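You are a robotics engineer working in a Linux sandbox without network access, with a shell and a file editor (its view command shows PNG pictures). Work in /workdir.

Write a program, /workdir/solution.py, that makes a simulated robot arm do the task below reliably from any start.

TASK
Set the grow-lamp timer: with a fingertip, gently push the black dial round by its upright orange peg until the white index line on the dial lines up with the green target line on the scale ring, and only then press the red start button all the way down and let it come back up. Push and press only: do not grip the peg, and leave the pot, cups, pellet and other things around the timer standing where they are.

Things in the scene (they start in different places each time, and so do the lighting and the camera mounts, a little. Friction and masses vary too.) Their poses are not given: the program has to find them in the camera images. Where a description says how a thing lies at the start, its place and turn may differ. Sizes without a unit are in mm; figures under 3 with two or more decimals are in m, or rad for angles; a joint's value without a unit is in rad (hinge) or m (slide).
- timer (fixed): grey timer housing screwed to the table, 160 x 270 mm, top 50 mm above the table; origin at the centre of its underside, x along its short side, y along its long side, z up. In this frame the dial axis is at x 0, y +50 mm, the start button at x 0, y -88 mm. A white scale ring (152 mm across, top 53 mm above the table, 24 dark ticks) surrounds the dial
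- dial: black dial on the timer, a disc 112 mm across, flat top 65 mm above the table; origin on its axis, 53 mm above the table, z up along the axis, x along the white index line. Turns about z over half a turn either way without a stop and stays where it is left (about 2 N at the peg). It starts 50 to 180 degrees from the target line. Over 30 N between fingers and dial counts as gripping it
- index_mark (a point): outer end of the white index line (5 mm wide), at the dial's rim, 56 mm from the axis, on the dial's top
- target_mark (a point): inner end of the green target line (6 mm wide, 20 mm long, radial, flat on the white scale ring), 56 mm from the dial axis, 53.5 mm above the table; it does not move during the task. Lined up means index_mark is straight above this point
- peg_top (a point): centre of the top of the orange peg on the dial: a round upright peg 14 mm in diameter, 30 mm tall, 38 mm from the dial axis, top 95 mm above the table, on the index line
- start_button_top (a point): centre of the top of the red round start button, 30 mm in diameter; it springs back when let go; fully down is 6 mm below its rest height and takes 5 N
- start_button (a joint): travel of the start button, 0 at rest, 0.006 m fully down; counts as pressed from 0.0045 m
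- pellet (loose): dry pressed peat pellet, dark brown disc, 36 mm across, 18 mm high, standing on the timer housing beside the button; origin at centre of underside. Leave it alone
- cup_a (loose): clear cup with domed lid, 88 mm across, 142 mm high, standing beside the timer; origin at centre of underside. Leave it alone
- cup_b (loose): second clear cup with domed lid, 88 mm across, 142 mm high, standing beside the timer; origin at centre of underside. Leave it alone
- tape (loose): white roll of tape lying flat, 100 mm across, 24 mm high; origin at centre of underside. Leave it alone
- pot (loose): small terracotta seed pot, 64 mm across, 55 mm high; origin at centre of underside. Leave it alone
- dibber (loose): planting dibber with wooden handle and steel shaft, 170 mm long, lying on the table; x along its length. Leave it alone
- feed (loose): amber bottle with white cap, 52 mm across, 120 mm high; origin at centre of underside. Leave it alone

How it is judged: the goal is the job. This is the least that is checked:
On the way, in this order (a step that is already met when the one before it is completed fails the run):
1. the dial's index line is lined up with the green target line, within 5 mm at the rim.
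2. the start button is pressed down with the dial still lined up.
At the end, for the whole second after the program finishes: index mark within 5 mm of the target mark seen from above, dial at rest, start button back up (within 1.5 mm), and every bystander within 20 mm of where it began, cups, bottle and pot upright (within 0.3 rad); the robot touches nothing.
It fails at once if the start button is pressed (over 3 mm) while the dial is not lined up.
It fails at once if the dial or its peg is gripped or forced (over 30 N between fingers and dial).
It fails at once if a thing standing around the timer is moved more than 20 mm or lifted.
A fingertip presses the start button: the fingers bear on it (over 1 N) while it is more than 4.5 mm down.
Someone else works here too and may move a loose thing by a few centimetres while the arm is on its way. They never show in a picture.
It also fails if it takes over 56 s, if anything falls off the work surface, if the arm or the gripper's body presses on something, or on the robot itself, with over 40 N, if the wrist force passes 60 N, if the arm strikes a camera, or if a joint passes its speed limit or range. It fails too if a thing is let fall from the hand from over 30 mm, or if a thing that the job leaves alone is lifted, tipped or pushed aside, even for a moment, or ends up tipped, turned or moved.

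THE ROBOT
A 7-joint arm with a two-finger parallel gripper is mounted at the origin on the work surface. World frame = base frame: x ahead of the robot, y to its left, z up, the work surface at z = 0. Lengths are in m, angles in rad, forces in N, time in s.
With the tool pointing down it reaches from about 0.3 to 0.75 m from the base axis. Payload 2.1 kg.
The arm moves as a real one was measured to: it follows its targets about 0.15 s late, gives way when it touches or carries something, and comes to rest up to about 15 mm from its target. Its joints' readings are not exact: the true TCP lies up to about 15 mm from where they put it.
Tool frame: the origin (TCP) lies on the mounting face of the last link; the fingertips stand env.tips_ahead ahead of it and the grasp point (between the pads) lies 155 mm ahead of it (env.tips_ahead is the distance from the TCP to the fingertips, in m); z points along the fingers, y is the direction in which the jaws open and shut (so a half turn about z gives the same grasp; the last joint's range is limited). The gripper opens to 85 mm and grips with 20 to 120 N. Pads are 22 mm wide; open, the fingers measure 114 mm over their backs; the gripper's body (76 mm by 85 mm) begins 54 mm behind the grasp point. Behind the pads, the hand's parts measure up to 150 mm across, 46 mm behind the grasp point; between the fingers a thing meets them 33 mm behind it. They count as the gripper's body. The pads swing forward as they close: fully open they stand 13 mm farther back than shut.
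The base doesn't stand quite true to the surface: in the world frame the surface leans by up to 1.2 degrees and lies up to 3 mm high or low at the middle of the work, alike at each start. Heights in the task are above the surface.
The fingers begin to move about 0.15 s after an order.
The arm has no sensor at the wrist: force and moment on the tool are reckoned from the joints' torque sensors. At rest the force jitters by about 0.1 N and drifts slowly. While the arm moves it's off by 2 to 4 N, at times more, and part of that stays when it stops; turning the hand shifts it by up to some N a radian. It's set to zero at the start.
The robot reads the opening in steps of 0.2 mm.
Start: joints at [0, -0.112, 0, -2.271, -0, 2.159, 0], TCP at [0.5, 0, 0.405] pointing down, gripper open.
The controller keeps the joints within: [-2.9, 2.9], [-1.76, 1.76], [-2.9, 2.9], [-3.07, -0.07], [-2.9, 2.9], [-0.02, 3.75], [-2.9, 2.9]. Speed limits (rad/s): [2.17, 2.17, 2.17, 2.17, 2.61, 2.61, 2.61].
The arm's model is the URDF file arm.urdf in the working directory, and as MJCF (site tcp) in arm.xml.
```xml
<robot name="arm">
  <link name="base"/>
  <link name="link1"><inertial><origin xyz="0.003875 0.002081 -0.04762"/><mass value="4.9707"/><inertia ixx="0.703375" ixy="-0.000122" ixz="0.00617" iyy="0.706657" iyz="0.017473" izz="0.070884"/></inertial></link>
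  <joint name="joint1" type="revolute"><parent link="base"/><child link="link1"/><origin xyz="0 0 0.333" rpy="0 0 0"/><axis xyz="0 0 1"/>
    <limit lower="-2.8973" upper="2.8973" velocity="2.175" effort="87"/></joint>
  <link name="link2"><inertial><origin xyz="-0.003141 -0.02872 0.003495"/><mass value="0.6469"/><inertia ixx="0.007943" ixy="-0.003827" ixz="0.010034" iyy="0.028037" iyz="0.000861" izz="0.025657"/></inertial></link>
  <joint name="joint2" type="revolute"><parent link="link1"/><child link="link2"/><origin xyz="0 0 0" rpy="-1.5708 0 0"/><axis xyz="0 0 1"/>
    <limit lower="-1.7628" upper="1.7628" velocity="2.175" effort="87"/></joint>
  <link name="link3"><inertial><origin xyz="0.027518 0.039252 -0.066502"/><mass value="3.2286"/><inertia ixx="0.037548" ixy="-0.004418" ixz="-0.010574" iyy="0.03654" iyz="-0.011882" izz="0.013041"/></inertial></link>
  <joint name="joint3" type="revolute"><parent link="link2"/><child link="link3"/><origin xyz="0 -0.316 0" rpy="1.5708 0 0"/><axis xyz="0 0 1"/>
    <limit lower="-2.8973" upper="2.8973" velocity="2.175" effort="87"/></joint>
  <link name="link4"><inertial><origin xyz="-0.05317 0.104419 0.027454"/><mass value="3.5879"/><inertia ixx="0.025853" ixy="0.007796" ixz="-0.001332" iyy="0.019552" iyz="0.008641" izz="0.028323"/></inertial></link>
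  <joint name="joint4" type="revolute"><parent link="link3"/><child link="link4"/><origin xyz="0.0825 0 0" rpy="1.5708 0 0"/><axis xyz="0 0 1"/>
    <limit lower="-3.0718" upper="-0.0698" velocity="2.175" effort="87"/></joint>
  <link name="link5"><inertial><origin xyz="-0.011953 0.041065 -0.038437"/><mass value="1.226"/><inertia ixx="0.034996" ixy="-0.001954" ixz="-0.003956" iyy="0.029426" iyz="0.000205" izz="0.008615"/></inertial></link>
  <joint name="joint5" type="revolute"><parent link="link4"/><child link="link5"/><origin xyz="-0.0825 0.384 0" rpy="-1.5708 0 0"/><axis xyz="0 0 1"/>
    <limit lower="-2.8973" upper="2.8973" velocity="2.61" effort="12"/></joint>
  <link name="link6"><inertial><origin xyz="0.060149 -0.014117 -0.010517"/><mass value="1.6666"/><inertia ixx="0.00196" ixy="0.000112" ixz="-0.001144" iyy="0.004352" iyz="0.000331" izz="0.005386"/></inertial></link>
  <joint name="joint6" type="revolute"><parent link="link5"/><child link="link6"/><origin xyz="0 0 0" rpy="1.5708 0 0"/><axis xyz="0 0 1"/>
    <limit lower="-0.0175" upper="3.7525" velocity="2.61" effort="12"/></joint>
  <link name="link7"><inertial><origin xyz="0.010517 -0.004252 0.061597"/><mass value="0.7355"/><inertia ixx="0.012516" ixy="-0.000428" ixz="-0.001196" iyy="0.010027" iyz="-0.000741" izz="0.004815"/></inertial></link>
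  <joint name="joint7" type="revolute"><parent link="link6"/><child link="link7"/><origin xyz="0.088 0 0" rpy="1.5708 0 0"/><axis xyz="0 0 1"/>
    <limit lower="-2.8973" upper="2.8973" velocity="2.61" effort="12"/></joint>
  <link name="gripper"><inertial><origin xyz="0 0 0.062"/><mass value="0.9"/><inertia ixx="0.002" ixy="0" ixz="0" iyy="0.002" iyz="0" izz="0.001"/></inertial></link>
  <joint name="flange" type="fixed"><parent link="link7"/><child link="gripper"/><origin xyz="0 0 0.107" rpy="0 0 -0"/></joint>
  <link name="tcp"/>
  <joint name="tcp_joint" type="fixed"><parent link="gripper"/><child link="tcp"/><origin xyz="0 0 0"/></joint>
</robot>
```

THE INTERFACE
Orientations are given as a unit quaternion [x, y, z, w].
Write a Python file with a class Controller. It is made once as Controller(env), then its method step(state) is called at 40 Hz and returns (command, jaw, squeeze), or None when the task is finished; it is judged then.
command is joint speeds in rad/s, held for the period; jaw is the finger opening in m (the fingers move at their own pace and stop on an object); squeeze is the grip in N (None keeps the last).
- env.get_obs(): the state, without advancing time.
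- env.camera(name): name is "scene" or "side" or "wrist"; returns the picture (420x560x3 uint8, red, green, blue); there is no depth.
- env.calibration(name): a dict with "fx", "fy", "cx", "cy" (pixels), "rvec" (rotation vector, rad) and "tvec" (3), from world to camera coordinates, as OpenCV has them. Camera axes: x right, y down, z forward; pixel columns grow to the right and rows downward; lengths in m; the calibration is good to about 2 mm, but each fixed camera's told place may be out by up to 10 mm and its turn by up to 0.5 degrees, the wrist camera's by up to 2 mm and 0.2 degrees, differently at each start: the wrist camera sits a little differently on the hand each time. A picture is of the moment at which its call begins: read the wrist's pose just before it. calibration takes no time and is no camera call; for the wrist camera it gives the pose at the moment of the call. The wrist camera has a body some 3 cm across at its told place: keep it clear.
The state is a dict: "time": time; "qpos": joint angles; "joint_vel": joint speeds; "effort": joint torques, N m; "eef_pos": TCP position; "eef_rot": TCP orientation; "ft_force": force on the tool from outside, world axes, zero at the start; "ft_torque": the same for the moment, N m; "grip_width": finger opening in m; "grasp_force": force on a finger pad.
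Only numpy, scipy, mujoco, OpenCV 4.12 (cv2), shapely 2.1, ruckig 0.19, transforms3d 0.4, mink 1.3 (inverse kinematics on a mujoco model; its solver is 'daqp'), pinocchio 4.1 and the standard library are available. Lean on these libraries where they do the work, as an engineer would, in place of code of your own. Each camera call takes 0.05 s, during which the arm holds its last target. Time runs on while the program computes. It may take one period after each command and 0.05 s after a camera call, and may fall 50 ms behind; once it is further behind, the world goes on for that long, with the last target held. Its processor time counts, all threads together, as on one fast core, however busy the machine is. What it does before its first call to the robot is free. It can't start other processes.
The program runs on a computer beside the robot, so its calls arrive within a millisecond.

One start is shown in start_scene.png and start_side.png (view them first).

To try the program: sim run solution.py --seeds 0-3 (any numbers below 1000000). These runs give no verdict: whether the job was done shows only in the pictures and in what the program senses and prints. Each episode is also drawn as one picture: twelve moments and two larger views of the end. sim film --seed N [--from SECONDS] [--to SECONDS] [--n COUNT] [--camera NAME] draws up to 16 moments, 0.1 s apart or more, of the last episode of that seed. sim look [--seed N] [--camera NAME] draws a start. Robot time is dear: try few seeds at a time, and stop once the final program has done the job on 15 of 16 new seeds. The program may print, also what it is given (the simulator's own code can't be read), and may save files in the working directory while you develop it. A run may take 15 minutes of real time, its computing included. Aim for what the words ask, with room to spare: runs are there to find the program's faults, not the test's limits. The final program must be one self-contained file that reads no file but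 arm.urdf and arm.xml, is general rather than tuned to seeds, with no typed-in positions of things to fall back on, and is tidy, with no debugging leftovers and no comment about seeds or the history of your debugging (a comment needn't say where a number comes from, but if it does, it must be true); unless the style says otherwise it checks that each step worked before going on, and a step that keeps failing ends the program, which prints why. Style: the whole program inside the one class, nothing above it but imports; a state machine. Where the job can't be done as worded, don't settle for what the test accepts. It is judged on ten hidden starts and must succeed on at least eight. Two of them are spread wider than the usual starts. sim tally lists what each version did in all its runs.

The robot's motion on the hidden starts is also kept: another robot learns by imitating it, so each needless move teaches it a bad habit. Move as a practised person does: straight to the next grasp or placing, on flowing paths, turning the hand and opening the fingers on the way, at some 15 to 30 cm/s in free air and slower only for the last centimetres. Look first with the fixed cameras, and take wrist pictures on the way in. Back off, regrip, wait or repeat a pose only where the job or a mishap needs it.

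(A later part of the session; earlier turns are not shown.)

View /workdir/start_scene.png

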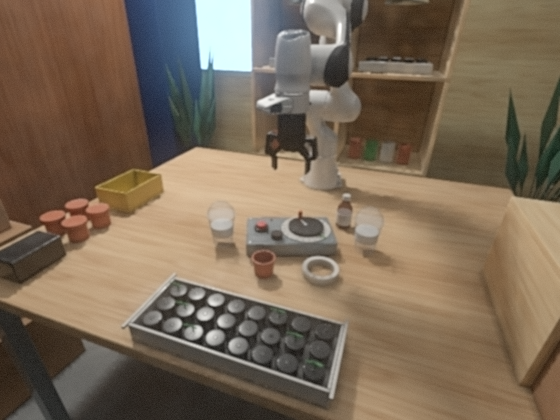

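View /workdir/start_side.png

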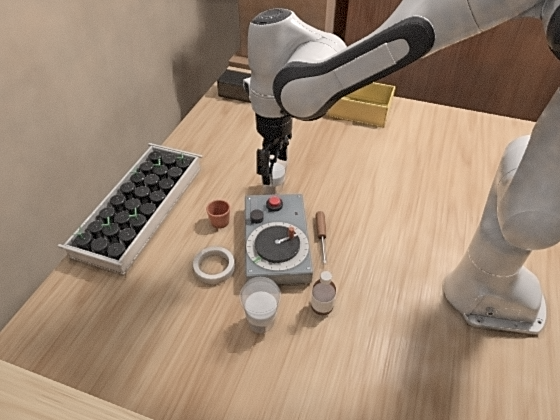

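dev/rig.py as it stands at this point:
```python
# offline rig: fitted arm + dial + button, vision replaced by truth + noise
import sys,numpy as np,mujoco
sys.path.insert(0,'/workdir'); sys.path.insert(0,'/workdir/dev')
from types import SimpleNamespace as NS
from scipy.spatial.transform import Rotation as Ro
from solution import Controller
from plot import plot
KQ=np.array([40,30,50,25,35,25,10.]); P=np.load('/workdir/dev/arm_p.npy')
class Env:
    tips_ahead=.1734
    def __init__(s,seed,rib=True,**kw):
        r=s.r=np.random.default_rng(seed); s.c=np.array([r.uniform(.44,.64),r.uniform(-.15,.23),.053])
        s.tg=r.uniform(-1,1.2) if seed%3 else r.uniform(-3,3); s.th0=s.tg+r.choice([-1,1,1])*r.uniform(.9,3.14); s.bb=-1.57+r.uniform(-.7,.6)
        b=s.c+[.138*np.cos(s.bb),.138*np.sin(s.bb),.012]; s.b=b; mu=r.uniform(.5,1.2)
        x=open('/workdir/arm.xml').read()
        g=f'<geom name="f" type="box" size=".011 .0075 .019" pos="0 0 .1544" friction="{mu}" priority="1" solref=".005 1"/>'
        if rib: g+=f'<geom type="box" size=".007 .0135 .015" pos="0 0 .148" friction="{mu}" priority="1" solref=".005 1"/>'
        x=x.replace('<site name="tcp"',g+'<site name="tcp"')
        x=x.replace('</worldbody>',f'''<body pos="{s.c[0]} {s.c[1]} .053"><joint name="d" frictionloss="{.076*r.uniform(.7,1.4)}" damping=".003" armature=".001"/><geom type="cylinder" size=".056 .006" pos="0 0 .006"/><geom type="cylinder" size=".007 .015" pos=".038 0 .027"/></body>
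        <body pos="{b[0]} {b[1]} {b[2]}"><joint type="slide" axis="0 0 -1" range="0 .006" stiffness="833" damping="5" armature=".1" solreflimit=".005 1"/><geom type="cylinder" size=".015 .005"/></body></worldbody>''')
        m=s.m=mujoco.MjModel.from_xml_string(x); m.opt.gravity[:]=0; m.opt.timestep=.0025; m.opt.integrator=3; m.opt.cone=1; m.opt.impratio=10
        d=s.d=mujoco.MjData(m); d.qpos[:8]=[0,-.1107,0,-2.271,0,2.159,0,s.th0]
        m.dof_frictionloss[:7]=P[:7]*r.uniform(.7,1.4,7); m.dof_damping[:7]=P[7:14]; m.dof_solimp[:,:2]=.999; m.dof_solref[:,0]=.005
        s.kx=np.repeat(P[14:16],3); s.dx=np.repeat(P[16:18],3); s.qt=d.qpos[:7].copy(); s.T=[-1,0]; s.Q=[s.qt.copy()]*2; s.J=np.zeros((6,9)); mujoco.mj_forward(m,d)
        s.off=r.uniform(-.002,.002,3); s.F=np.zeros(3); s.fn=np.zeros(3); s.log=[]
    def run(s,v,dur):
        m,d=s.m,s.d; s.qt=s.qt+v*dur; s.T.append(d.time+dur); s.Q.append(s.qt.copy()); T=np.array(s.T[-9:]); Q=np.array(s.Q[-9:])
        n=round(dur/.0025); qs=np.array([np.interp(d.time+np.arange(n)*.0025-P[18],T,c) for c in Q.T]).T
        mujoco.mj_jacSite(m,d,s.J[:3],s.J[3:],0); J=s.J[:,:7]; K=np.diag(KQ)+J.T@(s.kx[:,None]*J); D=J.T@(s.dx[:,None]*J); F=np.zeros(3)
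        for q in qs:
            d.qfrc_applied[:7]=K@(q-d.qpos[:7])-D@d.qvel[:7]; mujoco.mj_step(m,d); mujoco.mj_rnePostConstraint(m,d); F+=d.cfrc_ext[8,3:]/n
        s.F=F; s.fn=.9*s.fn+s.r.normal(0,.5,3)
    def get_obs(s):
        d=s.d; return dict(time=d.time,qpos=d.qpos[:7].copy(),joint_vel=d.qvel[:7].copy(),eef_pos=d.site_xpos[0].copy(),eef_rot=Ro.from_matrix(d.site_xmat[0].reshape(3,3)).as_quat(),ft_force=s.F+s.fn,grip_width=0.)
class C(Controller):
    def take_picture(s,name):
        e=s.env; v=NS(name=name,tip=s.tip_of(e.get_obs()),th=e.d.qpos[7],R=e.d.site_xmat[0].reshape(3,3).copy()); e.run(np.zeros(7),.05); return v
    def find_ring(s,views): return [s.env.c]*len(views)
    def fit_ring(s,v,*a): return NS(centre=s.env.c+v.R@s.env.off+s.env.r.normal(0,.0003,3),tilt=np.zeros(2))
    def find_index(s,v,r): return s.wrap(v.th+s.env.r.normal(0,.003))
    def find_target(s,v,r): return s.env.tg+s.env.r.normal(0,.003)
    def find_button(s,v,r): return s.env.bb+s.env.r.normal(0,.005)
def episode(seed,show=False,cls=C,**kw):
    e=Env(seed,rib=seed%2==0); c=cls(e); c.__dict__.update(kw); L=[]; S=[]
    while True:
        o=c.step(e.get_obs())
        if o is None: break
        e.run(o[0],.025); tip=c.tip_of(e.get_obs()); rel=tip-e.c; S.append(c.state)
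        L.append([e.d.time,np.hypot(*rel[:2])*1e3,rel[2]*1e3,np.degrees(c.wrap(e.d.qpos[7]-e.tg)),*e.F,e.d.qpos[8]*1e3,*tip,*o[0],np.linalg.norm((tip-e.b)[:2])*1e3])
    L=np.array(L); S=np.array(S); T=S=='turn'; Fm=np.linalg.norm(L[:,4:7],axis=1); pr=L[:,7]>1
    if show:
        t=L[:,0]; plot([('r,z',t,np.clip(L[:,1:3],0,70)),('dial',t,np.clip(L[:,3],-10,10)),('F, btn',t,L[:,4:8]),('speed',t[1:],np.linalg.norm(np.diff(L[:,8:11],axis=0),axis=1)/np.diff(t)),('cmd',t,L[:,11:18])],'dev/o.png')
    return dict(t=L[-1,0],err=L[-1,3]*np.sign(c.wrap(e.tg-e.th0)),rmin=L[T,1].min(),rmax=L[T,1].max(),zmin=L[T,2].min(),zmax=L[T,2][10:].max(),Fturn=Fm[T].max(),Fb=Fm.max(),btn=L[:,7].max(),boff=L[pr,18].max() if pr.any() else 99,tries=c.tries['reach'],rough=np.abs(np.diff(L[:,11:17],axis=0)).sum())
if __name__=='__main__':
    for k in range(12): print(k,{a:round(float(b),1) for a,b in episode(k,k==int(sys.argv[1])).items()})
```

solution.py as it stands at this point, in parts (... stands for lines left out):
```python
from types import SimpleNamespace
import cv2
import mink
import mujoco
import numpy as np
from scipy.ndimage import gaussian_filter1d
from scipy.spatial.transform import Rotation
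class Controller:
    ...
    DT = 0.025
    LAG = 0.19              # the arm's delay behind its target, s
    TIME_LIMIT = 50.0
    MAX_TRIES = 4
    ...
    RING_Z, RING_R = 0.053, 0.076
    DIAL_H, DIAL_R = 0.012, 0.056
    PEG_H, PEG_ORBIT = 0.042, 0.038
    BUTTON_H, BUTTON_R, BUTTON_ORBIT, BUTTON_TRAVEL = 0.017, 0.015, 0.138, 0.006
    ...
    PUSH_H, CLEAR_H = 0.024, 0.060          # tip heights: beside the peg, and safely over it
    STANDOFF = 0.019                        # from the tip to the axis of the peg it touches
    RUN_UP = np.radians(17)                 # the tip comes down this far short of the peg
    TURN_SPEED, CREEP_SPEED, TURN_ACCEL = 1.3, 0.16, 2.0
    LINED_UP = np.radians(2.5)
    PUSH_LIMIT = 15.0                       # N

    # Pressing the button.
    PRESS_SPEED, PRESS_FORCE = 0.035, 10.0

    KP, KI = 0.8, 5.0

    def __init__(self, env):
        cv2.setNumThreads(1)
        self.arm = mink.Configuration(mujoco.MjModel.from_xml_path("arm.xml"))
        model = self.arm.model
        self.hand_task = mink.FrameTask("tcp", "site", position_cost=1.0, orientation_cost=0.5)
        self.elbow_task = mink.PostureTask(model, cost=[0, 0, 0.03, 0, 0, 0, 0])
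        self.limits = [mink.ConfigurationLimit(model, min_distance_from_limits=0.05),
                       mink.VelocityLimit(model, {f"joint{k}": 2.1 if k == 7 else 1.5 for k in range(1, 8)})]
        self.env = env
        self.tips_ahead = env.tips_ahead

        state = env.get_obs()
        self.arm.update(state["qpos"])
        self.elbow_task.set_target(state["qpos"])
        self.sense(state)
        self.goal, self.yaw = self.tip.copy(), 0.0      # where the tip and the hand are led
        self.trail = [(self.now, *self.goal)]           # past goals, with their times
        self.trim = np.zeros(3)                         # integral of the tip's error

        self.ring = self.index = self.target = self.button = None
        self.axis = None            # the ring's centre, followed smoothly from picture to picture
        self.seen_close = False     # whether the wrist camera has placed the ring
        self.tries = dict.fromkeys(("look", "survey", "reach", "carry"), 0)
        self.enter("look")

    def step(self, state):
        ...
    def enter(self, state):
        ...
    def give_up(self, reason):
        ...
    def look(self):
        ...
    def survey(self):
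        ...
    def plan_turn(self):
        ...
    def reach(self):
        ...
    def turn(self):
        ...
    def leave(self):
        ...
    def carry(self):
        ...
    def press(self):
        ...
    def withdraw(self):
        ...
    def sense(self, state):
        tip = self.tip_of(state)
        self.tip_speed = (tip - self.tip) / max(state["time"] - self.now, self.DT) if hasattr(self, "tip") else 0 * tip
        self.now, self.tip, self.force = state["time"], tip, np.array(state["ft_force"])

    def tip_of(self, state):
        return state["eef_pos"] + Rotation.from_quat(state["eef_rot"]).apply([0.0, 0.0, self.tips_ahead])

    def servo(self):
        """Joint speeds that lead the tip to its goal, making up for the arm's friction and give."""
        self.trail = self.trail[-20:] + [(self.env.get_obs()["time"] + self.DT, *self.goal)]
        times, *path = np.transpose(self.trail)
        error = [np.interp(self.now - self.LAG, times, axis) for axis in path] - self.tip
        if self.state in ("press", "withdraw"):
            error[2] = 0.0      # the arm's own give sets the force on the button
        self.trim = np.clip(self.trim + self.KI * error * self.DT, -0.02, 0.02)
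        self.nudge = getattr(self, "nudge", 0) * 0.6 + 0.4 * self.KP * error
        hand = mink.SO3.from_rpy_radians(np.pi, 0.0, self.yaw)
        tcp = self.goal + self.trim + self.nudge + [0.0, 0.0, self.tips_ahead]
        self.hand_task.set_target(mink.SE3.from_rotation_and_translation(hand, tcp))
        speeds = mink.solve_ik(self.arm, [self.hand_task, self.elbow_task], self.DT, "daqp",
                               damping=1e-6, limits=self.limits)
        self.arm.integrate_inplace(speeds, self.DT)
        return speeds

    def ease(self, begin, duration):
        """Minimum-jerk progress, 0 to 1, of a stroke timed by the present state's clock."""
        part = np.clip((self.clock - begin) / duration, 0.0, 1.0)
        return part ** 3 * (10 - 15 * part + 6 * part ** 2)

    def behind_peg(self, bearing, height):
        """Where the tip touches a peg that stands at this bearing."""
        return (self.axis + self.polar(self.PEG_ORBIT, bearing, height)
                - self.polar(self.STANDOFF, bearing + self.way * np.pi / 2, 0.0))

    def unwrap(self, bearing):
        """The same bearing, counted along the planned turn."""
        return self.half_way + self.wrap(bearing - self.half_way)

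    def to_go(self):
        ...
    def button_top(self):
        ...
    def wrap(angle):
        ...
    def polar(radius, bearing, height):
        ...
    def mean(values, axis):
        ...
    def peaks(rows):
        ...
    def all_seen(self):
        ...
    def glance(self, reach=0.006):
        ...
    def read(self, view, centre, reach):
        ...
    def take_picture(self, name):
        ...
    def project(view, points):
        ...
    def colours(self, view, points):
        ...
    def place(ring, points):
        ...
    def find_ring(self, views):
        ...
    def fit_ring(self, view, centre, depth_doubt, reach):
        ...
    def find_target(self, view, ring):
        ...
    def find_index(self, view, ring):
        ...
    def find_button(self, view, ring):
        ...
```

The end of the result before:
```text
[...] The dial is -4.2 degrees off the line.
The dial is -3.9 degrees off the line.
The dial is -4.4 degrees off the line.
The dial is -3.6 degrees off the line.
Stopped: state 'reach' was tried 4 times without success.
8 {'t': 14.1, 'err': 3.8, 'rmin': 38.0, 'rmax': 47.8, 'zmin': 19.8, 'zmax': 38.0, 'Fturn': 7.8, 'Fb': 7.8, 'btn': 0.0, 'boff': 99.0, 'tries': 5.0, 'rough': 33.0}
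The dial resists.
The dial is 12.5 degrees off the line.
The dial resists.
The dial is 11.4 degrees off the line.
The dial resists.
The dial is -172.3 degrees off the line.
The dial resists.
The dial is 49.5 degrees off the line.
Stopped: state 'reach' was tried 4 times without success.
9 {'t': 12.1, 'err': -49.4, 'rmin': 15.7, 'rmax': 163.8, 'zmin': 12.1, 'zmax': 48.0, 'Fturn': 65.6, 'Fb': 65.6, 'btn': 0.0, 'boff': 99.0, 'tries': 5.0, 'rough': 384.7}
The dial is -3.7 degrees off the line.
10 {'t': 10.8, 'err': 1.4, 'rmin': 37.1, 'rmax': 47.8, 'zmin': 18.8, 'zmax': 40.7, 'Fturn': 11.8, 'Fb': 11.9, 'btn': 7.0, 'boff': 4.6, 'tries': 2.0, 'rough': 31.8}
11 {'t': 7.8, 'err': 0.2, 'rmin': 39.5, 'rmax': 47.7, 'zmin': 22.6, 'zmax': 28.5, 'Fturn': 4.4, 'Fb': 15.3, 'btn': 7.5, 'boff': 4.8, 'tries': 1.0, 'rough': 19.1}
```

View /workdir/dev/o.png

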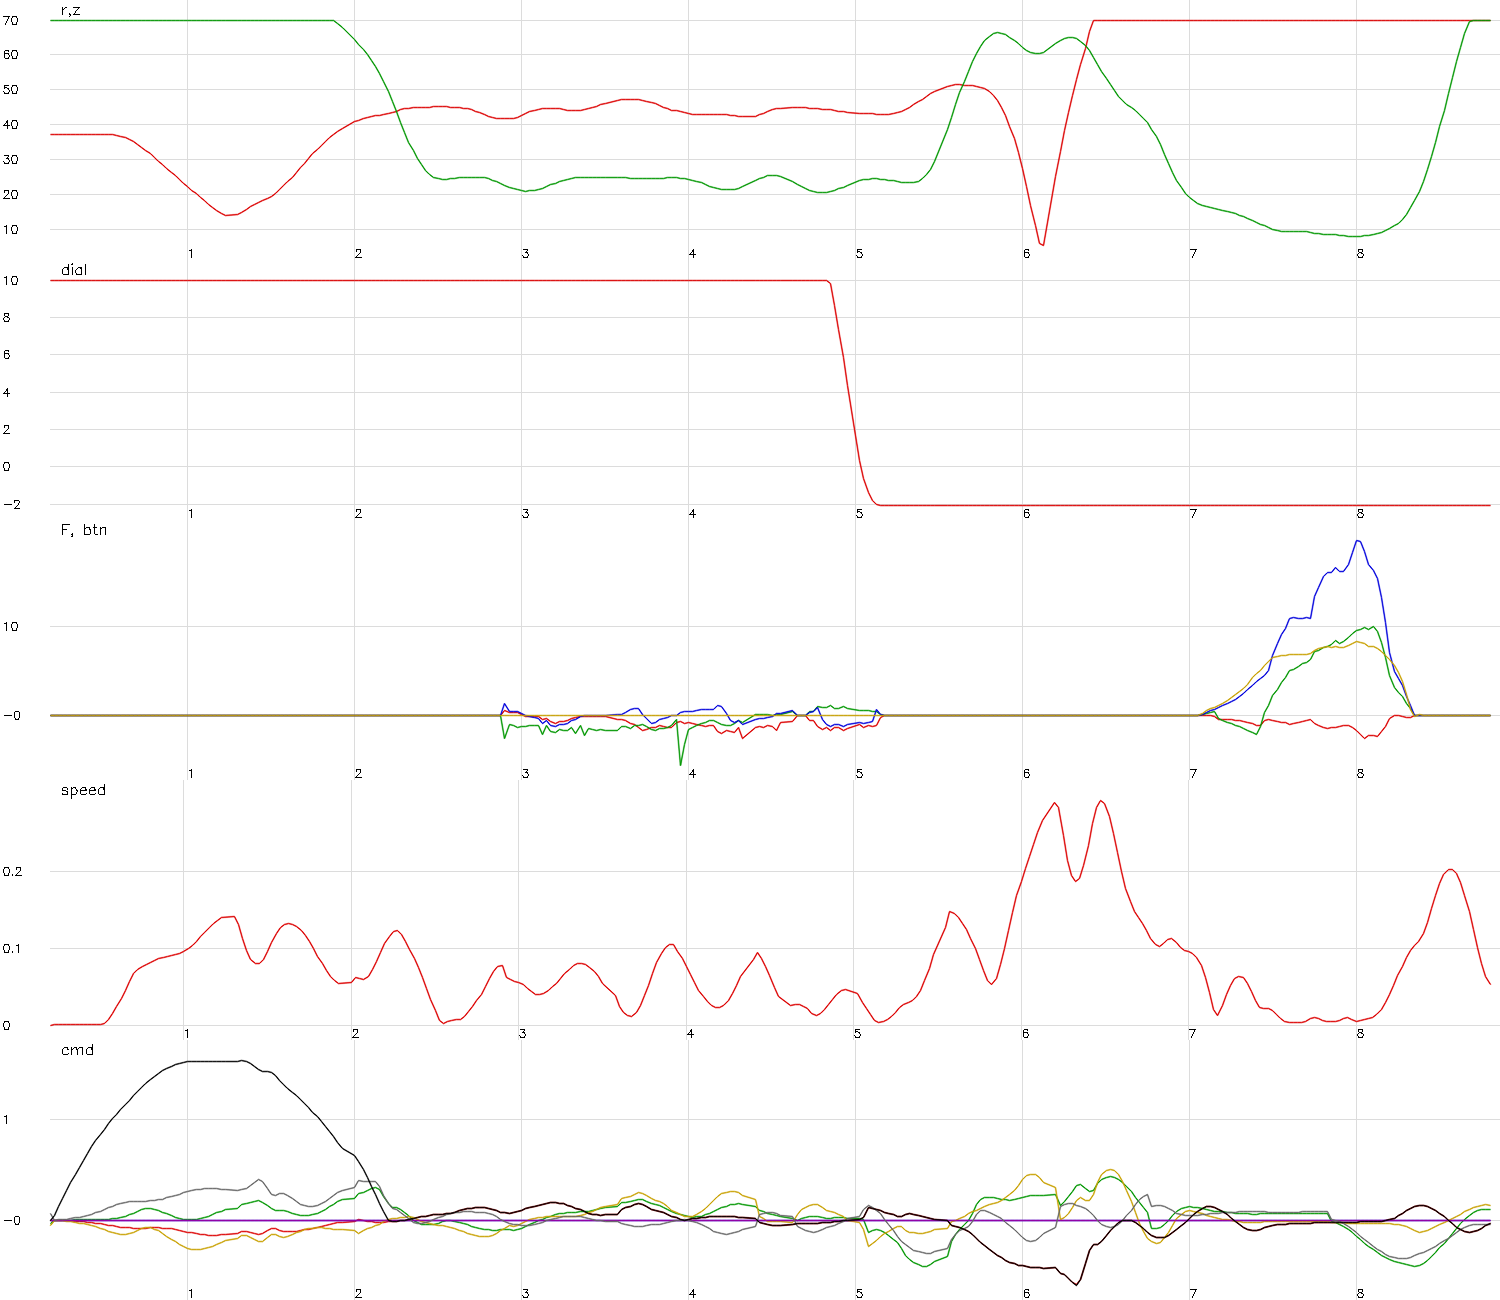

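```bash
cd /workdir && python - <<'E'
s=open('solution.py').read()
a=s.index('    def servo(self)'); b=s.index('    def ease(')
s=s[:a]+'''    def servo(self):
        """Joint speeds that lead the tip to its goal, making up for the arm's friction and give."""
        now = self.env.get_obs()["time"]
        self.trail = self.trail[-40:] + [(now + self.DT, *self.goal)]
        times, *path = np.transpose(self.trail)
        ages = np.arange(0.0, 0.6, self.DT)
        fade = np.exp(-ages / self.SLUGGISH)
        due = [np.average(np.interp(self.now - self.DELAY - ages, times, axis), weights=fade) for axis in path]
        if self.state not in ("press", "withdraw"):     # there the arm's own give sets the force
            self.trim = np.clip(self.trim + self.KI * (due - self.tip) * self.DT, -0.015, 0.015)

        hand = mink.SO3.from_rpy_radians(np.pi, 0.0, self.yaw)
        tcp = self.goal + self.trim + [0.0, 0.0, self.tips_ahead]
        self.hand_task.set_target(mink.SE3.from_rotation_and_translation(hand, tcp))
        speeds = mink.solve_ik(self.arm, [self.hand_task, self.elbow_task], self.DT, "daqp",
                               damping=1e-6, limits=self.limits)
        self.arm.integrate_inplace(speeds, self.DT)

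        # Each joint's target runs ahead by what its friction takes of the arm's spring.
        self.sliding = np.clip(self.sliding + speeds * self.DT / self.EPS, -1.0, 1.0)
        jacobian = self.arm.get_frame_jacobian("tcp", "site")
        spring = np.diag(self.JOINT_SPRING) + jacobian.T * self.HAND_SPRING @ jacobian
        change = self.RATE * (np.linalg.solve(spring, self.FF * self.FRICTION * self.sliding) - self.lead)
        self.lead += change
        return speeds + change / self.DT

'''+s[b:]
s=s.replace('''    KP, KI = 0.8, 5.0
''','''    KI, FF, EPS, RATE, DELAY, SLUGGISH = 2.0, 0.8, 0.002, 0.3, 0.07, 0.14
    JOINT_SPRING = np.array([40.0, 30.0, 50.0, 25.0, 35.0, 25.0, 10.0])
    HAND_SPRING = np.array([700.0, 700.0, 700.0, 13.0, 13.0, 13.0])
    FRICTION = np.array([0.86, 0.6, 0.8, 1.27, 0.8, 0.77, 0.45])
''').replace('''        self.ring = self.index''','''        self.sliding, self.lead = np.zeros(7), np.zeros(7)

        self.ring = self.index''').replace('cost=[0, 0, 0.03, 0, 0, 0, 0]','cost=[0, 0, 0.1, 0, 0, 0, 0]')
open('solution.py','w').write(s)
s=open('dev/rig.py').read().replace('armature=".1" solreflimit=".005 1"','armature=".1" solreflimit=".005 1" solimplimit=".999 .999 .001"')
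open('dev/rig.py','w').write(s)
E
cat > dev/sweep.py <<'E'
import os; os.environ['OPENBLAS_NUM_THREADS']='1'
from rig import *
import io,contextlib,multiprocessing as mp
def f(a):
    with contextlib.redirect_stdout(io.StringIO()): return episode(a[0],**a[1])
def sweep(cfgs,n=24):
  with mp.Pool(4) as p:
    for kw in cfgs:
        R=p.map(f,[(k,kw) for k in range(n)]); g=lambda k:np.array([r[k] for r in R]); q=lambda k,a:np.percentile(g(k),a)
        print(kw,f"t {g('t').mean():.1f} err {g('err').mean():.2f}+-{g('err').std():.2f} max {abs(g('err')).max():.1f} r {q('rmin',10):.1f}..{q('rmax',90):.1f} z {q('zmin',10):.1f}..{q('zmax',90):.1f} F {q('Fturn',50):.1f}/{q('Fturn',100):.1f} Fb {q('Fb',50):.1f} btn {q('btn',0):.1f} boff {q('boff',50):.1f}/{q('boff',100):.1f} retry {(g('tries')>1).sum()} rough {g('rough').mean():.1f}")
if __name__=='__main__': sweep(eval(sys.argv[1]),int(sys.argv[2]) if len(sys.argv)>2 else 24)
E
python dev/sweep.py "[dict(KI=k,FF=f) for f in (0,.6,.9) for k in (1,2,3)]+[dict(EPS=.006),dict(RATE=.6),dict(RATE=.15),dict(SLUGGISH=.17),dict(SLUGGISH=.11)]"; python dev/rig.py 2 >/dev/null
```

View /workdir/dev/o.png

```text
{'KI': 1, 'FF': 0} t 10.7 err 0.72+-1.79 max 4.7 r 27.2..51.1 z 21.5..38.9 F 11.7/18.2 Fb 17.1 btn 0.0 boff 8.5/99.0 retry 16 rough 14.1
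{'KI': 2, 'FF': 0} t 10.3 err 0.58+-1.37 max 3.4 r 31.7..52.8 z 21.0..37.9 F 10.6/21.1 Fb 16.3 btn 0.0 boff 10.6/99.0 retry 11 rough 14.0
{'KI': 3, 'FF': 0} t 10.6 err 0.57+-1.43 max 3.7 r 31.4..51.3 z 20.9..39.2 F 9.7/18.8 Fb 15.1 btn 0.0 boff 12.7/99.0 retry 13 rough 15.0
{'KI': 1, 'FF': 0.6} t 9.9 err 0.21+-1.27 max 3.8 r 29.4..48.1 z 20.9..36.9 F 11.2/16.6 Fb 16.3 btn 0.0 boff 5.8/99.0 retry 12 rough 20.0
{'KI': 2, 'FF': 0.6} t 9.9 err 0.76+-1.24 max 3.5 r 31.8..49.3 z 20.8..37.0 F 10.4/15.6 Fb 15.4 btn 0.0 boff 8.3/99.0 retry 11 rough 20.3
{'KI': 3, 'FF': 0.6} t 11.0 err 0.70+-1.39 max 2.9 r 33.4..51.5 z 20.4..37.8 F 9.2/17.1 Fb 16.8 btn 0.0 boff 10.5/99.0 retry 14 rough 24.9
{'KI': 1, 'FF': 0.9} t 10.0 err 0.22+-1.30 max 3.9 r 29.0..46.7 z 19.9..35.6 F 11.2/16.2 Fb 18.7 btn 0.0 boff 5.9/99.0 retry 12 rough 24.3
{'KI': 2, 'FF': 0.9} t 9.5 err 0.78+-0.62 max 2.3 r 31.3..49.1 z 20.5..35.6 F 9.8/19.9 Fb 16.4 btn 6.0 boff 9.6/13.5 retry 9 rough 23.2
{'KI': 3, 'FF': 0.9} t 10.5 err 0.98+-1.29 max 4.5 r 32.1..51.6 z 20.1..36.9 F 9.1/20.4 Fb 17.4 btn 0.0 boff 10.9/99.0 retry 13 rough 29.0
{'EPS': 0.006} t 9.8 err 0.38+-1.61 max 5.0 r 31.6..49.2 z 20.7..36.4 F 10.4/15.6 Fb 15.6 btn 0.0 boff 9.6/99.0 retry 11 rough 19.1
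{'RATE': 0.6} t 9.6 err 0.95+-0.71 max 2.5 r 31.2..48.8 z 20.9..35.3 F 9.1/15.0 Fb 15.8 btn 6.0 boff 9.4/13.5 retry 10 rough 30.7
{'RATE': 0.15} t 9.9 err 0.43+-1.31 max 3.0 r 31.8..49.1 z 20.7..36.8 F 9.7/16.2 Fb 16.2 btn 0.0 boff 8.1/99.0 retry 13 rough 18.8
{'SLUGGISH': 0.17} t 10.1 err 0.72+-1.21 max 4.2 r 30.5..47.0 z 21.1..36.4 F 10.4/16.3 Fb 17.4 btn 0.0 boff 11.8/99.0 retry 12 rough 24.3
{'SLUGGISH': 0.11} t 9.6 err 0.87+-0.74 max 2.7 r 32.2..48.5 z 20.3..36.7 F 8.1/15.6 Fb 16.2 btn 0.0 boff 6.1/99.0 retry 10 rough 22.2
```

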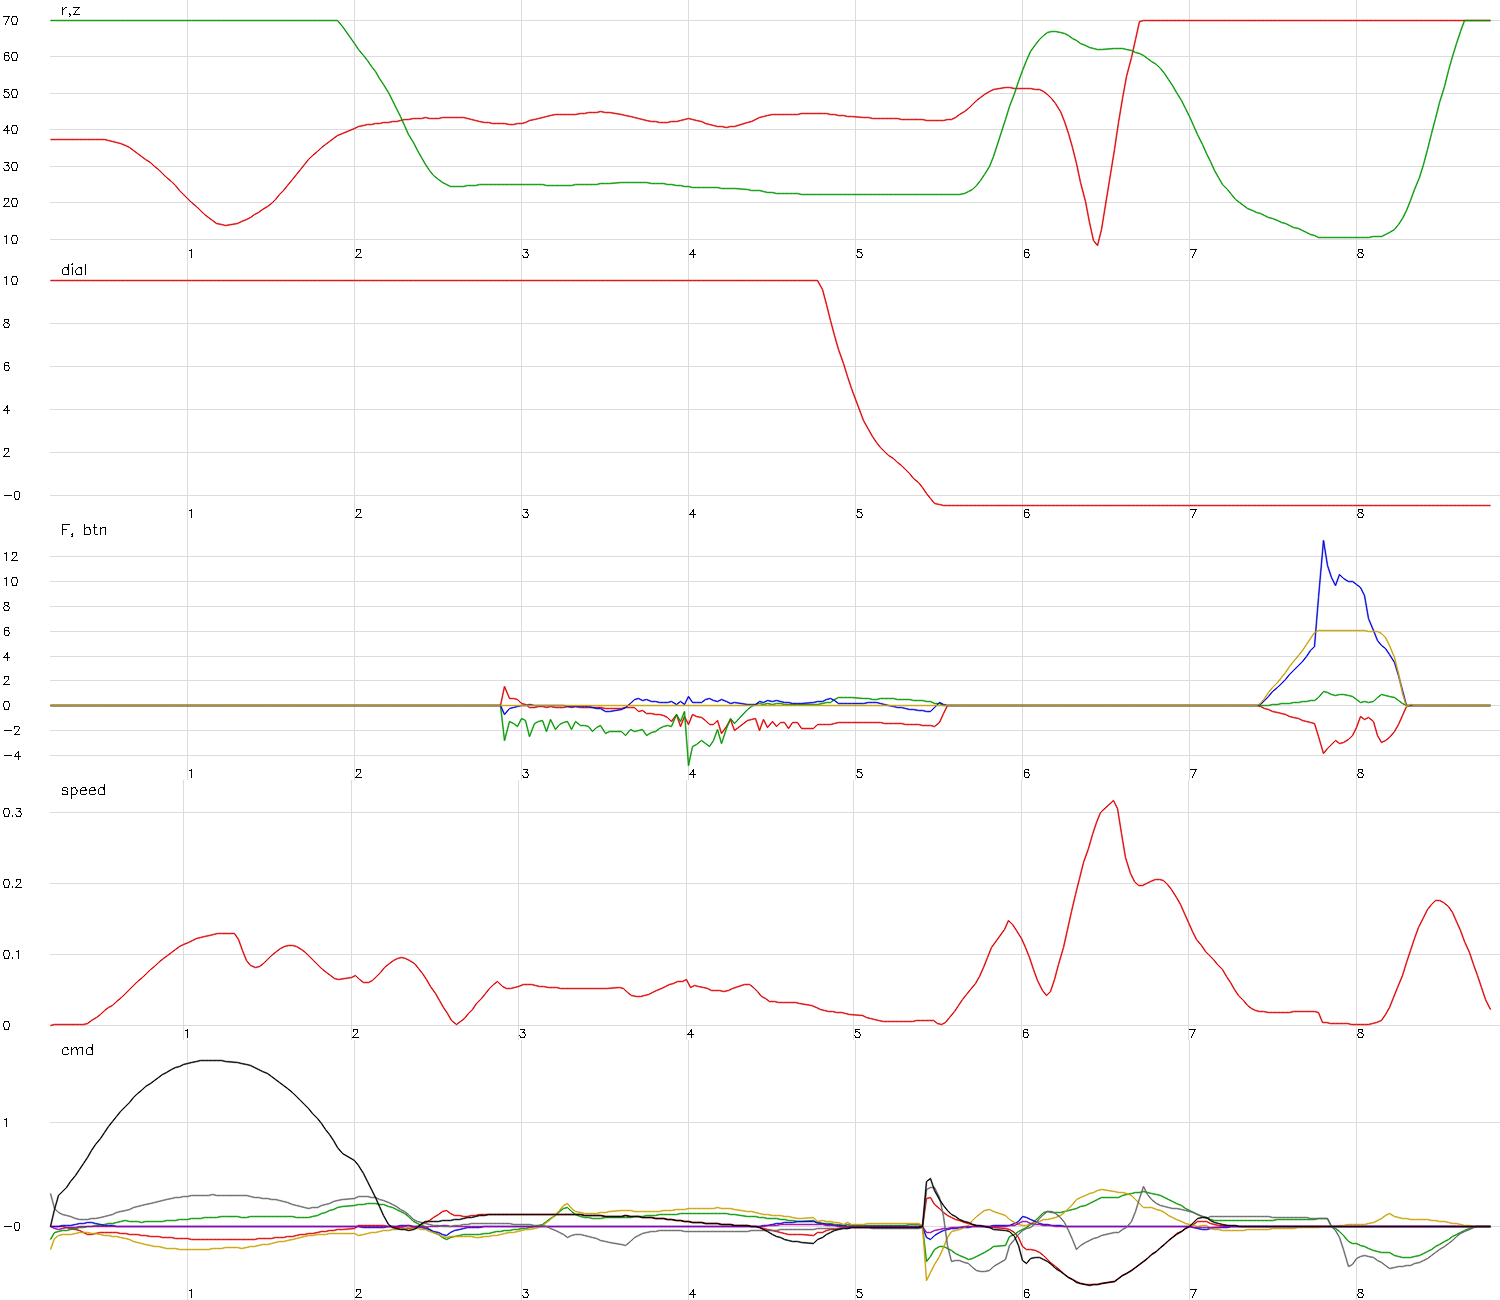

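```bash
cd /workdir && python dev/rig.py 1 | grep -v "dial is set"
```

View /workdir/dev/o.png

```text
The dial resists.
The dial is -13.9 degrees off the line.
0 {'t': 10.7, 'err': 0.7, 'rmin': 32.7, 'rmax': 43.8, 'zmin': 21.2, 'zmax': 34.3, 'Fturn': 15.7, 'Fb': 18.0, 'btn': 6.0, 'boff': 5.7, 'tries': 2.0, 'rough': 26.6}
The dial resists.
The dial is 10.9 degrees off the line.
The fingers came down on something.
The dial is 10.7 degrees off the line.
1 {'t': 12.2, 'err': 0.5, 'rmin': 32.8, 'rmax': 44.2, 'zmin': 22.1, 'zmax': 35.3, 'Fturn': 13.1, 'Fb': 17.9, 'btn': 6.0, 'boff': 7.1, 'tries': 3.0, 'rough': 34.8}
2 {'t': 8.8, 'err': 0.5, 'rmin': 40.7, 'rmax': 44.8, 'zmin': 22.1, 'zmax': 25.5, 'Fturn': 5.0, 'Fb': 13.9, 'btn': 6.0, 'boff': 12.6, 'tries': 1.0, 'rough': 17.2}
3 {'t': 7.1, 'err': 0.2, 'rmin': 34.9, 'rmax': 43.7, 'zmin': 23.5, 'zmax': 26.9, 'Fturn': 7.1, 'Fb': 17.2, 'btn': 6.0, 'boff': 8.2, 'tries': 1.0, 'rough': 18.7}
4 {'t': 8.5, 'err': 0.6, 'rmin': 40.2, 'rmax': 46.6, 'zmin': 21.0, 'zmax': 25.4, 'Fturn': 7.0, 'Fb': 13.7, 'btn': 6.0, 'boff': 13.5, 'tries': 1.0, 'rough': 17.7}
5 {'t': 8.0, 'err': 0.1, 'rmin': 36.4, 'rmax': 45.4, 'zmin': 23.2, 'zmax': 29.7, 'Fturn': 3.4, 'Fb': 12.2, 'btn': 6.0, 'boff': 11.8, 'tries': 1.0, 'rough': 17.4}
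6 {'t': 9.1, 'err': 0.4, 'rmin': 39.5, 'rmax': 49.3, 'zmin': 24.5, 'zmax': 28.4, 'Fturn': 12.0, 'Fb': 13.4, 'btn': 6.1, 'boff': 11.2, 'tries': 1.0, 'rough': 17.8}
7 {'t': 8.5, 'err': 1.9, 'rmin': 35.3, 'rmax': 51.0, 'zmin': 21.9, 'zmax': 27.8, 'Fturn': 9.4, 'Fb': 12.3, 'btn': 6.0, 'boff': 13.8, 'tries': 1.0, 'rough': 16.4}
8 {'t': 9.5, 'err': 1.7, 'rmin': 38.2, 'rmax': 44.3, 'zmin': 22.7, 'zmax': 28.9, 'Fturn': 8.9, 'Fb': 12.8, 'btn': 6.0, 'boff': 7.5, 'tries': 1.0, 'rough': 19.9}
9 {'t': 9.2, 'err': 0.5, 'rmin': 33.8, 'rmax': 55.2, 'zmin': 22.1, 'zmax': 28.5, 'Fturn': 13.7, 'Fb': 19.6, 'btn': 6.0, 'boff': 12.9, 'tries': 1.0, 'rough': 19.0}
The dial resists.
The dial is 22.3 degrees off the line.
The fingers came down on something.
The dial is 18.9 degrees off the line.
10 {'t': 11.8, 'err': 0.3, 'rmin': 31.2, 'rmax': 42.8, 'zmin': 20.9, 'zmax': 33.9, 'Fturn': 16.1, 'Fb': 20.6, 'btn': 6.0, 'boff': 10.9, 'tries': 3.0, 'rough': 32.4}
11 {'t': 7.8, 'err': 0.6, 'rmin': 38.9, 'rmax': 45.4, 'zmin': 23.2, 'zmax': 29.6, 'Fturn': 3.0, 'Fb': 14.1, 'btn': 6.0, 'boff': 10.7, 'tries': 1.0, 'rough': 15.6}
```

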